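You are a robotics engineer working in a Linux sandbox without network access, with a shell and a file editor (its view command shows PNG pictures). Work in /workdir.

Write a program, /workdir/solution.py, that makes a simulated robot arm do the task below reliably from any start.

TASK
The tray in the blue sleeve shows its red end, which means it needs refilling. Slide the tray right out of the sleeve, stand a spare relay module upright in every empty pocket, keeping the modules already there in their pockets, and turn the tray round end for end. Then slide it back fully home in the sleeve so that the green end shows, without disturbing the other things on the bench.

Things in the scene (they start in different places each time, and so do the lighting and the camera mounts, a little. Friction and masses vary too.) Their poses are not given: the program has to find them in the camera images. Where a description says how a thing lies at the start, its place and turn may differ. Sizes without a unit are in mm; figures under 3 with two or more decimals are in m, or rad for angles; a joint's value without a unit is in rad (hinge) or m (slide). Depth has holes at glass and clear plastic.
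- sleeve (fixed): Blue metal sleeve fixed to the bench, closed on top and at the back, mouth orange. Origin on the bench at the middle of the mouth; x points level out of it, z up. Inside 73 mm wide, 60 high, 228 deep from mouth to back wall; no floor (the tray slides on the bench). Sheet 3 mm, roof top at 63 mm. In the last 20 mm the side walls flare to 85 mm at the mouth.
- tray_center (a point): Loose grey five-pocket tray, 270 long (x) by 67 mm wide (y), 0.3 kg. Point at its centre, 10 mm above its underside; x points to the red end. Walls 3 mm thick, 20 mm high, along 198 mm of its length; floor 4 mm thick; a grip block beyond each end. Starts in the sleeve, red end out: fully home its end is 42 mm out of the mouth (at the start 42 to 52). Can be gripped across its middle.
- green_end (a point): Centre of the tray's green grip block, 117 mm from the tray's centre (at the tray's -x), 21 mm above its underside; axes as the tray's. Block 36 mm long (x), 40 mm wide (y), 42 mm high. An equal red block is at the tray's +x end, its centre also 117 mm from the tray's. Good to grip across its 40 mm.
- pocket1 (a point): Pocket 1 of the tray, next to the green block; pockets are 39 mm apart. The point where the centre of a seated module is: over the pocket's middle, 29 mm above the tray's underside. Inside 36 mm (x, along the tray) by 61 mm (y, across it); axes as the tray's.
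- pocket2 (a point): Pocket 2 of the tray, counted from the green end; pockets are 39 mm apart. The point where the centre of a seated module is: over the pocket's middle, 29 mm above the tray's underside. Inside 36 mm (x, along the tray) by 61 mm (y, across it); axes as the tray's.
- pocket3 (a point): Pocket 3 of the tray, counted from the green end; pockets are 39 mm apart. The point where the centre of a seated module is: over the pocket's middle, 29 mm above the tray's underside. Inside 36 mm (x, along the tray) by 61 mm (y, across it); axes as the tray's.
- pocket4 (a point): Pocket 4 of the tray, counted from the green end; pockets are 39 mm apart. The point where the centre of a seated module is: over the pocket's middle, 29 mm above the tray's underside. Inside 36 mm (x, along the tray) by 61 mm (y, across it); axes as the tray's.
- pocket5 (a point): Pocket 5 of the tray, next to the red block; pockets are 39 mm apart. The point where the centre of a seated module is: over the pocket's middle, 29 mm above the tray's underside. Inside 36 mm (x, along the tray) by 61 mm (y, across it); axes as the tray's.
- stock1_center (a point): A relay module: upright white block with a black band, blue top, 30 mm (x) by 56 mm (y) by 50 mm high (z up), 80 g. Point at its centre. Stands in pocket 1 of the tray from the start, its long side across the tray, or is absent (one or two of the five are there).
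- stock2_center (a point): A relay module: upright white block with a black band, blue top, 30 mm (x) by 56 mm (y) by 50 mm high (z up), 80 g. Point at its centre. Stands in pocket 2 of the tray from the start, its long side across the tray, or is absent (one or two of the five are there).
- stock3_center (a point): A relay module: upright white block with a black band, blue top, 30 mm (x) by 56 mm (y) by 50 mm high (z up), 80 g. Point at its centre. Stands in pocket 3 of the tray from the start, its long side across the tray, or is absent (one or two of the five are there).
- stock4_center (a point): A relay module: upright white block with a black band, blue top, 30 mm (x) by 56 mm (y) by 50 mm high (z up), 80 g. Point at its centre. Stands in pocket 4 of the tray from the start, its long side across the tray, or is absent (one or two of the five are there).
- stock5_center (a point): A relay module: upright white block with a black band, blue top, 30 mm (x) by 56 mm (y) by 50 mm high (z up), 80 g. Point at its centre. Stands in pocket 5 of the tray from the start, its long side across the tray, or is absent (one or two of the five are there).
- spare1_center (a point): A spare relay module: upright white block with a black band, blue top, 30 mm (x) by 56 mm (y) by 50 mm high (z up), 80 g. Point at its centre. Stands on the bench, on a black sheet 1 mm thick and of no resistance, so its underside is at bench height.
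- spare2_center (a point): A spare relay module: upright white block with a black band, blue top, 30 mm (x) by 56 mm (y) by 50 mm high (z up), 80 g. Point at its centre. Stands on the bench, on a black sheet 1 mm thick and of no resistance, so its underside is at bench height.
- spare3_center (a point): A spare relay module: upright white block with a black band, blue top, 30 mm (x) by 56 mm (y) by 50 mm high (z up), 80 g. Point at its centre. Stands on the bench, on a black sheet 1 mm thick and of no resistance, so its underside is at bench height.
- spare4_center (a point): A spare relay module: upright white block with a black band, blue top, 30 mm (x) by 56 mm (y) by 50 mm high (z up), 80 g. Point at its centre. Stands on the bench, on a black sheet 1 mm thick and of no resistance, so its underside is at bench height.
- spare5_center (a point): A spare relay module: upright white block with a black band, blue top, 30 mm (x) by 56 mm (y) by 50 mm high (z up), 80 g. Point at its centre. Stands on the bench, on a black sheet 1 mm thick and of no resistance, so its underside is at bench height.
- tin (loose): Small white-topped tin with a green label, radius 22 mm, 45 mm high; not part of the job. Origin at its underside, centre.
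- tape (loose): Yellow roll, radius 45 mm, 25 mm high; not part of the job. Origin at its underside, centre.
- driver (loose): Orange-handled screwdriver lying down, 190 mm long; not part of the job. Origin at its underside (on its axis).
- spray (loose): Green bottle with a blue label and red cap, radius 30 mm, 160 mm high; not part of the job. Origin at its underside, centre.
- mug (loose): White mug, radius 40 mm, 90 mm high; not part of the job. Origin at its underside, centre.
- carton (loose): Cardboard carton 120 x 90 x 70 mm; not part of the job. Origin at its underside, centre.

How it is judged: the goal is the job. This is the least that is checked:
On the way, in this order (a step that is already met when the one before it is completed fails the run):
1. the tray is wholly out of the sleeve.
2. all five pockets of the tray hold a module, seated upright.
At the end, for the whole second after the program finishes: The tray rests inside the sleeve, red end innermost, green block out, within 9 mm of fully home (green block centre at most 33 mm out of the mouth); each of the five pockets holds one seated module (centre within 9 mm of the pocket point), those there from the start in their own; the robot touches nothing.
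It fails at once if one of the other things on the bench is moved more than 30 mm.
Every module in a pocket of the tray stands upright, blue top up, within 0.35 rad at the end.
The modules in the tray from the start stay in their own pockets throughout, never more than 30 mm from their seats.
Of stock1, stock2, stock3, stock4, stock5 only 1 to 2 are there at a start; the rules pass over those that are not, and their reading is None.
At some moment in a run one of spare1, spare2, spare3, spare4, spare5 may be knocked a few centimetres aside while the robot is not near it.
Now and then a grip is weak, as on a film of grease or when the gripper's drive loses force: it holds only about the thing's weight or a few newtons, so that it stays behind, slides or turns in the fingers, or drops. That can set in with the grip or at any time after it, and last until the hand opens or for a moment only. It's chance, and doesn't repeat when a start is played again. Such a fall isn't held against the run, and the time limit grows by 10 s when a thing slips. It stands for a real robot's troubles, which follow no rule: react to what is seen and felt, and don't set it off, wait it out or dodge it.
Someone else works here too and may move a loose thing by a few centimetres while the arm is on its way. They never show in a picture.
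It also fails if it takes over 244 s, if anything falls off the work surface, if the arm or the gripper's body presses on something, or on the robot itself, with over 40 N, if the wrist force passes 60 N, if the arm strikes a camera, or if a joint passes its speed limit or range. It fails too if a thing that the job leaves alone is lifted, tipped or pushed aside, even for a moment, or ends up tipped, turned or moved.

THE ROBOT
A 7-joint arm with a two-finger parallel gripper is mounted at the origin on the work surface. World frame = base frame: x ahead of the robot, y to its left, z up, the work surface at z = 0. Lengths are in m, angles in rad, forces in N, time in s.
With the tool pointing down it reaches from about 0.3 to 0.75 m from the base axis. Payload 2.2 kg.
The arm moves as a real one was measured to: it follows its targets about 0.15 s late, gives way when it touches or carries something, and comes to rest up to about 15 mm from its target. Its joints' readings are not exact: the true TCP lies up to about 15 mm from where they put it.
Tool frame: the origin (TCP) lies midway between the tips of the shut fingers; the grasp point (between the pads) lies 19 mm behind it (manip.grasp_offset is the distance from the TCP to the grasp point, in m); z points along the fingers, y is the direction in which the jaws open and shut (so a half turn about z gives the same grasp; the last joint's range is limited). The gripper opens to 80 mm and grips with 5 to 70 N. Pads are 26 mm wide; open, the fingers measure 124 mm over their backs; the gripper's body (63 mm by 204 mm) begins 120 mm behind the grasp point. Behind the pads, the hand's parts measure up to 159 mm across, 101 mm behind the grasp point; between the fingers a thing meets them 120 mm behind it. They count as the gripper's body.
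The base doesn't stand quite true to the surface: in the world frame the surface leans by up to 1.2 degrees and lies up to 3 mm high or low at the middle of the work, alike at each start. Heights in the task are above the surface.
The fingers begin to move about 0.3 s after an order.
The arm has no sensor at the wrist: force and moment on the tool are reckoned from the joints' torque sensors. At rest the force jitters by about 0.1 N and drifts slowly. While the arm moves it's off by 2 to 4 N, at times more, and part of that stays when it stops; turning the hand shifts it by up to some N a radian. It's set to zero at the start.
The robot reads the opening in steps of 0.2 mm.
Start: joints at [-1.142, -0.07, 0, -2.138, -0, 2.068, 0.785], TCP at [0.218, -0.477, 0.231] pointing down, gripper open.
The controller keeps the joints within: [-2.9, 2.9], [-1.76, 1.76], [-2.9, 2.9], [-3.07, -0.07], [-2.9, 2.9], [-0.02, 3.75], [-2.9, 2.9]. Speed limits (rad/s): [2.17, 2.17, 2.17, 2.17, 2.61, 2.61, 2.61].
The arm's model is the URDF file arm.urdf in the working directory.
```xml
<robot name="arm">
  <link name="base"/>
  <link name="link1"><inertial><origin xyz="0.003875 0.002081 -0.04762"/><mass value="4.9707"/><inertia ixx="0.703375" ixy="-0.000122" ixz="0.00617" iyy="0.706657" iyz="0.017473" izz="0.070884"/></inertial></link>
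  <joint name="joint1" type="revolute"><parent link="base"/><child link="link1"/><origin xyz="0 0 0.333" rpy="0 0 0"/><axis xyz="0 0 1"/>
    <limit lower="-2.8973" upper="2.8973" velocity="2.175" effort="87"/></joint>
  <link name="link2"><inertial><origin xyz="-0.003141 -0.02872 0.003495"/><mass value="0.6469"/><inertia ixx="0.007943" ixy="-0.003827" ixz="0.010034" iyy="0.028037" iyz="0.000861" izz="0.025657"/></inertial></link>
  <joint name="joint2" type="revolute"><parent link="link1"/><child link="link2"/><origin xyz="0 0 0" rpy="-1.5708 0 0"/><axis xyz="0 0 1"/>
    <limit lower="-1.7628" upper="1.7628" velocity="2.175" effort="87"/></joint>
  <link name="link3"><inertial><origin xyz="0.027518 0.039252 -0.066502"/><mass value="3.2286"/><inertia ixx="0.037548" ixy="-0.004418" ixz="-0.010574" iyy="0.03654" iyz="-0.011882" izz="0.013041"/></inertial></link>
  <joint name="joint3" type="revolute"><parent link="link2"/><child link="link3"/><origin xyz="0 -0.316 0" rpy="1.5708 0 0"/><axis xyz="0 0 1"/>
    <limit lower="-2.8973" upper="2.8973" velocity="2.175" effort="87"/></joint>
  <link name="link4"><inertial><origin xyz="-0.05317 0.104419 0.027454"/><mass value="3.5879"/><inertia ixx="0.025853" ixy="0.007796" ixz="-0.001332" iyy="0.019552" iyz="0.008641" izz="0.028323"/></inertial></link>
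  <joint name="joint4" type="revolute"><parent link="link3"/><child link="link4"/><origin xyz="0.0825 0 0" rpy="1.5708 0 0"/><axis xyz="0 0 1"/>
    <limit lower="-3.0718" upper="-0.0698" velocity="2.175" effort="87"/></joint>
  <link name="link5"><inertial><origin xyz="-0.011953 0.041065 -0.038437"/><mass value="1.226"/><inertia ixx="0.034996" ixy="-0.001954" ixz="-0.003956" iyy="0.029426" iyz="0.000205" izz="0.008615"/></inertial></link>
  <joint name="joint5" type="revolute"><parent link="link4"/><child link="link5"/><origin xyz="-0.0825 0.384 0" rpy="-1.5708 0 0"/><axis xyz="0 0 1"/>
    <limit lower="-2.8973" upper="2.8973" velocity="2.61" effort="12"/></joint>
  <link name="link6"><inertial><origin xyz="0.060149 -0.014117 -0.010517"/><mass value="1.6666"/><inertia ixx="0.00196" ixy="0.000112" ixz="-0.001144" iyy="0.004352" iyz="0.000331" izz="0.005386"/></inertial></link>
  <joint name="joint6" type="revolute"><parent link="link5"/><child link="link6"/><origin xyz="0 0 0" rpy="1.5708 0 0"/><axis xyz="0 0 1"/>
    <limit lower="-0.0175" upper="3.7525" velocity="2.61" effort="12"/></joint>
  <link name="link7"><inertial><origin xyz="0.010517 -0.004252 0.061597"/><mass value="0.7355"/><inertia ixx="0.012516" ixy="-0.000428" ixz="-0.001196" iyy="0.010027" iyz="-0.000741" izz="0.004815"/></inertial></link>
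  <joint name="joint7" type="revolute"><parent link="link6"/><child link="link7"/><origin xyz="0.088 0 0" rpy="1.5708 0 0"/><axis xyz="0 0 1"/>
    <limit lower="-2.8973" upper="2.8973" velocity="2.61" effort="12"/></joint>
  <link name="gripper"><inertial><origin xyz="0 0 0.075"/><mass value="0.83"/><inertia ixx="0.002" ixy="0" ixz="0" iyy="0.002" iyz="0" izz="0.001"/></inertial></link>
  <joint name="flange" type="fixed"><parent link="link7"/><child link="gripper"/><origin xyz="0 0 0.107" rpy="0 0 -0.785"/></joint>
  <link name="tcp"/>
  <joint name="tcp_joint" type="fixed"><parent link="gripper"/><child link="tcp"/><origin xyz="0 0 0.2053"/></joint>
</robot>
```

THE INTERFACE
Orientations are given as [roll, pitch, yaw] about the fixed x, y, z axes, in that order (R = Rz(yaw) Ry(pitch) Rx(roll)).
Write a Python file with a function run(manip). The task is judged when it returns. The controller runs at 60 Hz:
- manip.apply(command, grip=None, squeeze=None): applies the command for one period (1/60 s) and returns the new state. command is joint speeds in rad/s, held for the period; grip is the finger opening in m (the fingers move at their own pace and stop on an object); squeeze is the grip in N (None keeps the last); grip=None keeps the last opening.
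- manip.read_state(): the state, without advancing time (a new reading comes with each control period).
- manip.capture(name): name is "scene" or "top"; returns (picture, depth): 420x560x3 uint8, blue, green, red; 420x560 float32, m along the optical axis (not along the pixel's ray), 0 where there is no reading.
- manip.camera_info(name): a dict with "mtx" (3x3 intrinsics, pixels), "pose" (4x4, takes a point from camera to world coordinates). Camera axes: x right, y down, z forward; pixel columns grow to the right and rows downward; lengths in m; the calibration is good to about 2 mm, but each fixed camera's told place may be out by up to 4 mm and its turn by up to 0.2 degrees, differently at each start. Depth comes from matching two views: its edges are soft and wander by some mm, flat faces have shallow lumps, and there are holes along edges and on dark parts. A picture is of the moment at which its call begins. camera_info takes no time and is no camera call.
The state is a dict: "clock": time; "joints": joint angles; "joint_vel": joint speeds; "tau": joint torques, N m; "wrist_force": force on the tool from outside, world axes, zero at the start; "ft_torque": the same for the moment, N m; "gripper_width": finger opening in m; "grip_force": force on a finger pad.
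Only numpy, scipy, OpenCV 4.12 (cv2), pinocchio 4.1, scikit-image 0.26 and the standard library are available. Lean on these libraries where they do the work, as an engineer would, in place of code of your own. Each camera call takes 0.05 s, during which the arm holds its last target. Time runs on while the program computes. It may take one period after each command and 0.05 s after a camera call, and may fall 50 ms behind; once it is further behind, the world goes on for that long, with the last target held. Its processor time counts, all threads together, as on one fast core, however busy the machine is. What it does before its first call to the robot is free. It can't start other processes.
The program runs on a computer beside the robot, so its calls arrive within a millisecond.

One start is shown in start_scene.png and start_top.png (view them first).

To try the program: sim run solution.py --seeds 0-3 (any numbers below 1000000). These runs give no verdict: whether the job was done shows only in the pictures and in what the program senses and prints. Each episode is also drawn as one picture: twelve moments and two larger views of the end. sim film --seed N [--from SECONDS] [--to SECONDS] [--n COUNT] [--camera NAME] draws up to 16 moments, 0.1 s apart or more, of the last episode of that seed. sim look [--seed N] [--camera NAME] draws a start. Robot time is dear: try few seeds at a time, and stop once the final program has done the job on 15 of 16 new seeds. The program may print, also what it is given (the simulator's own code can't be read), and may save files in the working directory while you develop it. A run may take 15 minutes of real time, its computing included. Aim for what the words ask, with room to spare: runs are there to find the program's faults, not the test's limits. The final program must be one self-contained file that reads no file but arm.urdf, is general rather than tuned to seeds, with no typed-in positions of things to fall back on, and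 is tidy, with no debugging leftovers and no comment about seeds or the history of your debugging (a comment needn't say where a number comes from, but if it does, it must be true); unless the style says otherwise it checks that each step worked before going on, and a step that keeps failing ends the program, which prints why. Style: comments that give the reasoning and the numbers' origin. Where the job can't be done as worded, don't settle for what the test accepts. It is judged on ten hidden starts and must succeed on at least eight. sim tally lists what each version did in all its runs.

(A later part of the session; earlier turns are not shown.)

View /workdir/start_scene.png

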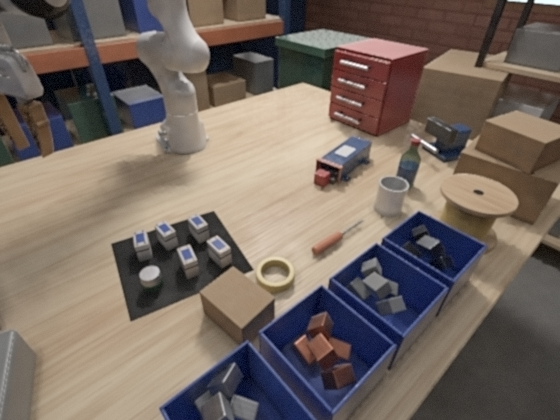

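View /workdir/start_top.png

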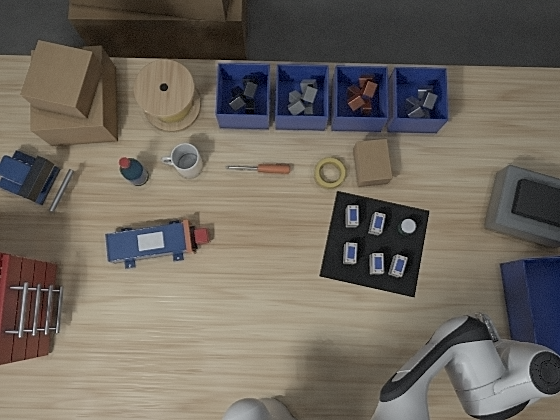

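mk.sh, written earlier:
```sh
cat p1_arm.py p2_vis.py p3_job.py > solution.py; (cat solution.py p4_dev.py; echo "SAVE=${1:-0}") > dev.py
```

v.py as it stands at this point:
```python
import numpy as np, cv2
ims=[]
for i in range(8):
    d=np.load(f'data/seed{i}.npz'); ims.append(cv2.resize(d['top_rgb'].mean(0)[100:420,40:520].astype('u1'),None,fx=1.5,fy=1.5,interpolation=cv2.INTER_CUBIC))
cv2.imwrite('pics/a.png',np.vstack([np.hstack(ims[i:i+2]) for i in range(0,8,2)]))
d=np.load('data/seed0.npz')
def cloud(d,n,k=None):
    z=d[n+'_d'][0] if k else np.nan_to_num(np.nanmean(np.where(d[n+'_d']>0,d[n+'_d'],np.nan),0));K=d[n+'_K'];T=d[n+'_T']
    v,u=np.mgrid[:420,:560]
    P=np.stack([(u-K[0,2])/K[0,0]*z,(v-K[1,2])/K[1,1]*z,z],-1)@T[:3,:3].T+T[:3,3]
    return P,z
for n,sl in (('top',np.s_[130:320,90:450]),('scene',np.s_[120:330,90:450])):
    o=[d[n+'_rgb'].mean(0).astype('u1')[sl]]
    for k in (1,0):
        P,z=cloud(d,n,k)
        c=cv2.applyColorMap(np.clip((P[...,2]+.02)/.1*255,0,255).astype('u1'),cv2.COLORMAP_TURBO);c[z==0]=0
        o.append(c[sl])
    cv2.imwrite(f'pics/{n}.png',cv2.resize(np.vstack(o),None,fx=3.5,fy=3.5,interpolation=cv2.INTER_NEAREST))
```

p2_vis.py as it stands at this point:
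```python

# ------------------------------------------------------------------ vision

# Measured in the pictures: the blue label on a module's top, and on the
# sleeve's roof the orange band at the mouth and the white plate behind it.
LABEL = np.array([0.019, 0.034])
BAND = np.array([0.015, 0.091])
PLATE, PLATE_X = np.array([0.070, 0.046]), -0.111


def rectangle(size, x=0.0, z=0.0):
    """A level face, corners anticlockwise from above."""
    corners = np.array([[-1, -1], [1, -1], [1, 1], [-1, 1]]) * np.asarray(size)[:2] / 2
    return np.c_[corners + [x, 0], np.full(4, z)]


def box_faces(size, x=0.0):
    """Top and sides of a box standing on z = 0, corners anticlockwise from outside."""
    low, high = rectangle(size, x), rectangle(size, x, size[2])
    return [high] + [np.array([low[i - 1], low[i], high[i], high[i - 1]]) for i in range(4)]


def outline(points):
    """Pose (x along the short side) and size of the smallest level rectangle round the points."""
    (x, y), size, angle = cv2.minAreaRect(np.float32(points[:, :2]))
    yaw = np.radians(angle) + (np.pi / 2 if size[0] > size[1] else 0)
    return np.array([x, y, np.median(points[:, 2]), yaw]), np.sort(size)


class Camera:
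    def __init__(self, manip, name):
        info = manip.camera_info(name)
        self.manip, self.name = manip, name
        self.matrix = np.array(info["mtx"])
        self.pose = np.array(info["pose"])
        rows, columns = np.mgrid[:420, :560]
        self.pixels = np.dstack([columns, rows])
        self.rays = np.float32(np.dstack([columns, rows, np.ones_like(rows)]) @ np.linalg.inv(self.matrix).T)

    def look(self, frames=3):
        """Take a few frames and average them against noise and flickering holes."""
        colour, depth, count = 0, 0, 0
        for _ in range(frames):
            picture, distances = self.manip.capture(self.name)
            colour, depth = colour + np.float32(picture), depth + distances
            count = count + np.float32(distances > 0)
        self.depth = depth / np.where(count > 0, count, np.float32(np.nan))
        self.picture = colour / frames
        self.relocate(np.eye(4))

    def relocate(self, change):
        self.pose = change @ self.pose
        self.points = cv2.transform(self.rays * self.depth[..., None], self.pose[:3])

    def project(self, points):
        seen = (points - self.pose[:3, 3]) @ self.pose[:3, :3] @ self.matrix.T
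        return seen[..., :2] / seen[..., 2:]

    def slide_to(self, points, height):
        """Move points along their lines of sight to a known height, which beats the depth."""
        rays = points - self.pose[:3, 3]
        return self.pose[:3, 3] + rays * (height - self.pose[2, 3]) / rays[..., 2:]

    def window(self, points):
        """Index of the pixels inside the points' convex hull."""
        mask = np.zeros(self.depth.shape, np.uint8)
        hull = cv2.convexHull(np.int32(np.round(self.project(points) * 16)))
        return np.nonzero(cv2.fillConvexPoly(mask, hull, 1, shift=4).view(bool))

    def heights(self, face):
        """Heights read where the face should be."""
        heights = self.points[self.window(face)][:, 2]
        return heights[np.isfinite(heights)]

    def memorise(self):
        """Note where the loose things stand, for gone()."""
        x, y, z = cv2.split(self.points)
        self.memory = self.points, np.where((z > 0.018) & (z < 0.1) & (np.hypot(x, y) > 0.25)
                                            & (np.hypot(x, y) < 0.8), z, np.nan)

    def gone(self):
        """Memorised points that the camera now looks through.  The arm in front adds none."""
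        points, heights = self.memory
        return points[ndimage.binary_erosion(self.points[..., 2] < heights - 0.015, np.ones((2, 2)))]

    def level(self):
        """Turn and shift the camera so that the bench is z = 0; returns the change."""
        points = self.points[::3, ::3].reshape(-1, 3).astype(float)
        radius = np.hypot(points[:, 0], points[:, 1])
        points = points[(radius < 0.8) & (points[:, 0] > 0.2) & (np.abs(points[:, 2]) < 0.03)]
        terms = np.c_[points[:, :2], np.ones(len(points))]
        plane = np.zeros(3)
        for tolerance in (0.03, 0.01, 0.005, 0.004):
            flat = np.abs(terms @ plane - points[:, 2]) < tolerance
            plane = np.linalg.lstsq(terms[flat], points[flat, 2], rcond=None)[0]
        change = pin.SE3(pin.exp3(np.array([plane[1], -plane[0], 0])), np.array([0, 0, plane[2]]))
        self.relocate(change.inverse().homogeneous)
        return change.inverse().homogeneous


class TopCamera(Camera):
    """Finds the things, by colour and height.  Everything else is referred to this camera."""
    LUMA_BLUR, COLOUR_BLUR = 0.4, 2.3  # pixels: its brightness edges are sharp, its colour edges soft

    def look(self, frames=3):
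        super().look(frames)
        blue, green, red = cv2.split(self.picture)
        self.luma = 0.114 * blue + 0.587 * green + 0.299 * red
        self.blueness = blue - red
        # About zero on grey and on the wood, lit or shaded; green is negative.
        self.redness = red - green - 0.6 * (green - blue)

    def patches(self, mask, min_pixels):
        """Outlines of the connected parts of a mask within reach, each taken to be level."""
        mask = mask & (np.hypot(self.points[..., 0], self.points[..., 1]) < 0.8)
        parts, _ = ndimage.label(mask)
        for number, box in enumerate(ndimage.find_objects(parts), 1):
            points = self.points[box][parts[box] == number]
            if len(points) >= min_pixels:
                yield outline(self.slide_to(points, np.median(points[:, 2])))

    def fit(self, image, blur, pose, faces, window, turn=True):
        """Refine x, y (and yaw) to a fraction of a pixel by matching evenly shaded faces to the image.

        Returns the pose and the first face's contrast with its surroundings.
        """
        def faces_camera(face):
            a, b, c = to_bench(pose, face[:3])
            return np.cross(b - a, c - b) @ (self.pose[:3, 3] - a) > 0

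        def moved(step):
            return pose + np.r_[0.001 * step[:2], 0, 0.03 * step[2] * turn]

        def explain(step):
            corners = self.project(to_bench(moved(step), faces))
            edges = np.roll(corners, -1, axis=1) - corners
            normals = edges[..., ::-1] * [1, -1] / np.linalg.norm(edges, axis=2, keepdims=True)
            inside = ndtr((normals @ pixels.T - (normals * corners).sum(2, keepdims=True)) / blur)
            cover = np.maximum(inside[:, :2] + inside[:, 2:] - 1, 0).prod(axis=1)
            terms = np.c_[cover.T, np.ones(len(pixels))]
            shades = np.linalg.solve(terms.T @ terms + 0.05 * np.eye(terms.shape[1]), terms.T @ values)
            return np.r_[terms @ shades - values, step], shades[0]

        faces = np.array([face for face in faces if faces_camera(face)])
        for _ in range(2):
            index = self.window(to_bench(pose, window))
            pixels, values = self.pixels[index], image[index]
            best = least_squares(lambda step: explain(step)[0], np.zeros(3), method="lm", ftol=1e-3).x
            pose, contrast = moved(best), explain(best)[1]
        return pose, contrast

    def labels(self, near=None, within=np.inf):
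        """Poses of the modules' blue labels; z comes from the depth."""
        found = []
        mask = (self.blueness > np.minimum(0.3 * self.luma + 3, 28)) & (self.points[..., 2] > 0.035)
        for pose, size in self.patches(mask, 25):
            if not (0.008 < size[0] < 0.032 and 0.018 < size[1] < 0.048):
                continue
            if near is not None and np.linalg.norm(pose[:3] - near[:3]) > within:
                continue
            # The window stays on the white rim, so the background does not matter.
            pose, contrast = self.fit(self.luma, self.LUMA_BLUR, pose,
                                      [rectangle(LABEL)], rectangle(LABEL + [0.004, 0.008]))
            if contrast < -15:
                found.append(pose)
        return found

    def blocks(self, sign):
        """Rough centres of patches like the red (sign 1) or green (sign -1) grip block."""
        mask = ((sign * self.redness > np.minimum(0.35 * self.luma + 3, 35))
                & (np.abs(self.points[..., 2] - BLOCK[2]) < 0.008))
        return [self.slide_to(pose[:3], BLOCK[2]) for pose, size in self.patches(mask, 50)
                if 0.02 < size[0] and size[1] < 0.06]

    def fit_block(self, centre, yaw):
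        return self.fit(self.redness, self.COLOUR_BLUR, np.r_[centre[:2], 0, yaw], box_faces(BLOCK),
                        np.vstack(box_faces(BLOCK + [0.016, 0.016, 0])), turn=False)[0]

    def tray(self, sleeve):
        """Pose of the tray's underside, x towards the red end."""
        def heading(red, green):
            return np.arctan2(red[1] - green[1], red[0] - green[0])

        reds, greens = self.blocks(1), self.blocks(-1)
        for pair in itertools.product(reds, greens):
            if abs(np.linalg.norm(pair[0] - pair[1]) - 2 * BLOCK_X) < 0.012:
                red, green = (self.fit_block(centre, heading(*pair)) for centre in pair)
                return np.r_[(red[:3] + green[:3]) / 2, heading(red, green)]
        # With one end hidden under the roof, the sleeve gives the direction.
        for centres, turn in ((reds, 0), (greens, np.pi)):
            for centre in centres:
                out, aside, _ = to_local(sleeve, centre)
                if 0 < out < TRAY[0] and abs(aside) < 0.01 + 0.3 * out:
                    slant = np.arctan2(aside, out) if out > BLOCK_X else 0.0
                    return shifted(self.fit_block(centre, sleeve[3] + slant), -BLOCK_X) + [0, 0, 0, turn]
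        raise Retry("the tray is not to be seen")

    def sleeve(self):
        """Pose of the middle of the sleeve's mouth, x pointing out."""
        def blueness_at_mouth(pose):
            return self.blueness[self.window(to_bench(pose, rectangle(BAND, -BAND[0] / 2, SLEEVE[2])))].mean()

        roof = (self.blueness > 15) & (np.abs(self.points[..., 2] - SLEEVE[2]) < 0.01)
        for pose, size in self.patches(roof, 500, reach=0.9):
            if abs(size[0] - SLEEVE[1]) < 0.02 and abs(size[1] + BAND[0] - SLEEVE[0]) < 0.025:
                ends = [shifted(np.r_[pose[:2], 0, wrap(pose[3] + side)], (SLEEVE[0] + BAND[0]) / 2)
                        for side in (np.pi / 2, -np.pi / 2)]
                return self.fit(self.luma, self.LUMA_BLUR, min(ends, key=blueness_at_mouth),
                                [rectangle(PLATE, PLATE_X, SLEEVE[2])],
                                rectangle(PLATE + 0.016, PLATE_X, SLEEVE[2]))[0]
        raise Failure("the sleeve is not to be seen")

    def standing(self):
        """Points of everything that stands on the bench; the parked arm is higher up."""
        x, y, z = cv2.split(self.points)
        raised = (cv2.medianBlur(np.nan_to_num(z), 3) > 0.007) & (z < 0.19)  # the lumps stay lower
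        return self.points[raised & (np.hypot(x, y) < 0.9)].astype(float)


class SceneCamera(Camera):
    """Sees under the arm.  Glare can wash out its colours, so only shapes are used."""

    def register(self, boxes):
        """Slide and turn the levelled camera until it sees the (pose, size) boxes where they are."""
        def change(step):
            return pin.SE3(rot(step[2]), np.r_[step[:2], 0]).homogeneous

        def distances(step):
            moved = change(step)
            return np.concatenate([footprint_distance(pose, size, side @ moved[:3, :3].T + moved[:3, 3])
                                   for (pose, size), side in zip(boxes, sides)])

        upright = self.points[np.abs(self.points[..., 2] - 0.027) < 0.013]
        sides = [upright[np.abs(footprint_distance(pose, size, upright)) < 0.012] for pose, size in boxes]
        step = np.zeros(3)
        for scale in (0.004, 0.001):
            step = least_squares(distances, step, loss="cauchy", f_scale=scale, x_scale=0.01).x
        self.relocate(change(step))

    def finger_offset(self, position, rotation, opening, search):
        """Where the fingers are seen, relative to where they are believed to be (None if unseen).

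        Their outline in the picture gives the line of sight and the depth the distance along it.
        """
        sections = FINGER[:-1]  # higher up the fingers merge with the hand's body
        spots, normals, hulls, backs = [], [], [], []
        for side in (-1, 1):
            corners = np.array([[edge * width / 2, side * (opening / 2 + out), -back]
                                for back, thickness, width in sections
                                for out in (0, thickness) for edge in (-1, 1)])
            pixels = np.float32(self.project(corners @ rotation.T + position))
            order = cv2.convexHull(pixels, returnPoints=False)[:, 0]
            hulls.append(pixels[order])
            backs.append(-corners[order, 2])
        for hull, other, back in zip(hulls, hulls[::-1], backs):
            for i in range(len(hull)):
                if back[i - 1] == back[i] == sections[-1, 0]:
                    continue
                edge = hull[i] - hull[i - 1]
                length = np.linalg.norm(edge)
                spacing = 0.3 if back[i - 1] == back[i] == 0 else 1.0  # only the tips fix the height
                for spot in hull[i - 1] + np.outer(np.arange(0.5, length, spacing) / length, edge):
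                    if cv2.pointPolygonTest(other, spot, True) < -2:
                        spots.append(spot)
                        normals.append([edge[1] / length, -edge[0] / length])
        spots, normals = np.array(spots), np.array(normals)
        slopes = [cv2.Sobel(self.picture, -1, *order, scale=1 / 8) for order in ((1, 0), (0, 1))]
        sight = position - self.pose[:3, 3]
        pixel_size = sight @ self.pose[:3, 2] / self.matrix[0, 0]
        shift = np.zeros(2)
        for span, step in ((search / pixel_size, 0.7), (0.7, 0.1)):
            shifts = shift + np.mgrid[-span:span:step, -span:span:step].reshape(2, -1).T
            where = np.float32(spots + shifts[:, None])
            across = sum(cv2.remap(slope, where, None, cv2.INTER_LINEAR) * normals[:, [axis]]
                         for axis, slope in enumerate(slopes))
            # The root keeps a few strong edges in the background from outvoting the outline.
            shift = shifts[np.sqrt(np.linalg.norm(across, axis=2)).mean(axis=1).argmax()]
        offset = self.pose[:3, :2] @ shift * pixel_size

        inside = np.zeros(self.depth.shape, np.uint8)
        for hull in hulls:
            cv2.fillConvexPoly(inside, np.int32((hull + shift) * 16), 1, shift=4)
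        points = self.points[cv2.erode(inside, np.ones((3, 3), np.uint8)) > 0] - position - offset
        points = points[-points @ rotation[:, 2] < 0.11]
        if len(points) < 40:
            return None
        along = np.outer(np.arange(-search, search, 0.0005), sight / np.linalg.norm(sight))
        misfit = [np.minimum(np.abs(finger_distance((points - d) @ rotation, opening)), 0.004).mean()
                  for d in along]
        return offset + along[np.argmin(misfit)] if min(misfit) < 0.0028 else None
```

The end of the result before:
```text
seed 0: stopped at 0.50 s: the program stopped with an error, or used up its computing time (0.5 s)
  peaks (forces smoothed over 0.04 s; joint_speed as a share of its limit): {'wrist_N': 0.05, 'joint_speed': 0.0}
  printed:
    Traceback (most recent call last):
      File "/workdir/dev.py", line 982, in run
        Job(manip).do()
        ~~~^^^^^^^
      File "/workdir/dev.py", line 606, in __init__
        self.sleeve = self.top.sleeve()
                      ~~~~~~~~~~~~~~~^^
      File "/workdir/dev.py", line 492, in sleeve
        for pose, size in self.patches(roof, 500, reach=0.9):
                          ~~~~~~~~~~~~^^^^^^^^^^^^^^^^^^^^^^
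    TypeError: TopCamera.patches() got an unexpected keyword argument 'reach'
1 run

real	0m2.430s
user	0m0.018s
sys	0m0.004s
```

```bash
cd /workdir; sed -i 's/def patches(self, mask, min_pixels):/def patches(self, mask, min_pixels, reach=0.8):/; s/self.points\[..., 1\]) < 0.8)/self.points[..., 1]) < reach)/' p2_vis.py; sh mk.sh 1
cat > off.py <<'E'
import dev,numpy as np,fake
dev.SAVE=0
class R(fake.Fake):
    def __init__(s,d):super().__init__();s.d=dict(d);s.i=0
    def camera_info(s,n):return dict(mtx=s.d[n+'_K'],pose=s.d[n+'_T'])
    def capture(s,n):s.i+=1;return s.d[n+'_rgb'][s.i%4],s.d[n+'_d'][s.i%4]
    def read_state(s):return dict(super().read_state(),clock=0,grip_force=0)
for i in range(8):
    j=dev.Job(R(np.load(f'data/seed{i}.npz')));j.check_unmoved();j.pick=j.set_down=lambda p:print('reloc',p*1e3)
    print(len(j.top.gone()),len(j.scene.gone()),[round(j.finger_room(s,.066)*1e3) for s in j.spares])
    l=j.open_lane();print(l and l[1][3]-l[0][3])
    s=j.scene;lum=s.picture@[.114,.587,.299]
    print(*[(dev.TopCamera.fit(s,lum,.7,p,[dev.rectangle(dev.LABEL,0,.05)],dev.rectangle(dev.LABEL+.005,0,.05))[0]-p)[:2]*1e3 for p in j.spares],(dev.TopCamera.fit(s,lum,.7,j.sleeve,[dev.rectangle(dev.PLATE,-.111,.063)],dev.rectangle(dev.PLATE+.016,-.111,.063))[0]-j.sleeve)[:2]*1e3)
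E
python3 off.py &&  time sim run dev.py --seeds 0
```

```text
0.0 survey () -> None #0 tray [-86.1   0.8   0.    0. ] empty 5 spares 5 seats ()
0 0 [13, 10, 16, 13, 10]
0.0
[-0.9 -0.2] [-0.8  0.2] [-0.9 -0.4] [-0.6 -0.1] [-0.2  0.1] [-3.  -1.1]
0.0 survey () -> None #0 tray [-90.6  -1.5   0.    0. ] empty 5 spares 5 seats ()
0 0 [27, 9, 21, 15, 14]
0.0
[-1.5 -0.5] [-0.8 -0.2] [-0.9 -0.5] [-1.1 -0.3] [-1.1 -0.2] [-2.9 -1.2]
0.0 survey () -> None #0 tray [-85.8  -0.3   0.    0. ] empty 5 spares 5 seats ()
0 0 [5, 7, 14, 19, 19]
0.0
[-1.8 -0.2] [-1.7 -0.2] [-1.9 -0.3] [-2.  -0.4] [-1.9 -0.3] [-3.3  1.5]
0.0 survey () -> None #0 tray [-91.7  -1.2   0.    0. ] empty 5 spares 5 seats ()
0 0 [32, 13, 25, 24, 29]
reloc [ 494.7 -195.6    0.  1545.8]
reloc [ 620.1 -194.9   28.  1600.8  420. ]
None
[-1.2 -1. ] [-1.8 -1. ] [-2.3 -0.5] [-2.2 -0.8] [-2.1 -0.6] [-0.1  0.3]
0.0 survey () -> None #0 tray [-87.9  -1.1   0.    0. ] empty 5 spares 5 seats ()
0 0 [11, 19, 8, 5, 14]
0.0
[-0.3  0.7] [-0.1  0.3] [-1.3  0.3] [-1.7 -0. ] [-0.9 -0.9] [-2.9  2.7]
0.0 survey () -> None #0 tray [-91.8  -1.8   0.    0. ] empty 5 spares 5 seats ()
0 0 [11, 12, 33, 13, 20]
0.0
[-1.4  0.5] [-1.1  0.3] [-1.3 -0. ] [-1.7 -0.1] [-1.2 -0. ] [-3.1  2.3]
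0.0 survey () -> None #0 tray [-83.5  -0.8   0.    0. ] empty 5 spares 5 seats ()
0 0 [10, 0, 20, 10, 12]
0.0
[-0.4  1.2] [ 0.1 -1.4] [-2.3  1.2] [-2.  -0.6] [-0.4 -0.9] [-1.9  2.5]
0.0 survey () -> None #0 tray [-92.2  -0.4   0.    0. ] empty 5 spares 5 seats ()
0 0 [9, 11, 11, 19, 13]
0.0
[-0.2 -0.2] [-0.7 -0.6] [-0.6 -0.4] [-1.2 -0.4] [-1.1 -0.2] [-1.6  1.2]
seed 0: ran (64.4 s, 0.33 s of it while the program computed)
  peaks (forces smoothed over 0.04 s; joint_speed as a share of its limit): {'wrist_N': 7.09, 'joint_speed': 0.67}; upsets: ['spare2 knocked at 43.0 s']
  printed:
    0.0 survey () -> None #1 tray [-86.1   0.8   0.    0. ] empty 5 spares 5 seats ()
    5.6 finger_offset  -> [-5.4 -0.9 -3.7] 
    12.1 release () -> None [ 387.8  -78.3   19.7 1348.1    0.2]
    14.7 survey () -> None #4 tray [166.1  -1.    0.   -7.1] empty 3 spares 5 seats ([0.3 1.6 0.7] [ 1.1 -0.   0.3])
    18.0 finger_offset  -> [ 2.6  5.7 -1.4] 
    21.2 pick  -> [  5.    0.3 -27.8] 54.2
    25.8 centre_over  -> [  5.2   3.  -27.8] 
    27.1   move stopped, short by [ 1.1 -0.1  3.9 -0.3  0.7] [ -7.5 -10.4   0.8] 54.2 29.93601031601429
    27.7 release () -> None [ 414.6   32.5   32.5 1336.1  418.8]
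    30.9 survey () -> None #9 tray [166.1  -1.    0.   -7.4] empty 2 spares 4 seats ([0.3 1.6 0.6] [ 1.2 -0.1  1.3] [0.3 0.6 0. ])
    34.5 finger_offset  -> [-1.2  1.  -2.6] 
    37.0 pick  -> [  5.    0.2 -27.8] 54.1
    42.1 centre_over  -> [  5.8   1.7 -27.8] 
    44.1 release () -> None [ 403.5   -5.9   27.1 1338.3  419.4]
    47.2 survey () -> None #14 tray [166.1  -0.9   0.   -6.7] empty 1 spares 3 seats ([0.3 1.6 0.6] [ 1.1 -0.1  0.8] [ 0.3  0.6 -0.1] [ 0.7 -0.   0.7])
    50.1 finger_offset  -> [ 1.1 -0.2  0.2] 
    53.1 pick  -> [  5.    0.3 -27.9] 53.9
    57.9 centre_over  -> [  5.9   2.9 -27.9] 
    59.2   move stopped, short by [ 1.2 -0.2  4.   0.2  1.8] [ -7.  -11.1   1.2] 53.9 29.983925744891167
    59.8 release () -> None [ 396.3  -43.7   32.6 1336.9  418.9]
    62.7 survey () -> None #19 tray [166.5  -0.8   0.   -5. ] empty 0 spares 2 seats ([-0.1  1.6  0.2] [ 0.7 -0.3  1. ] [-0.1  0.5 -0.6] [ 0.3 -0.3  1.2] [-0.5  0.6 -0.6])
    Stopped: something that must not be moved stands in the tray's way
seed 0 drawn, picture: /workdir/pics/film_14_0.png
1 run

real	0m53.766s
user	0m0.025s
sys	0m0.004s
```

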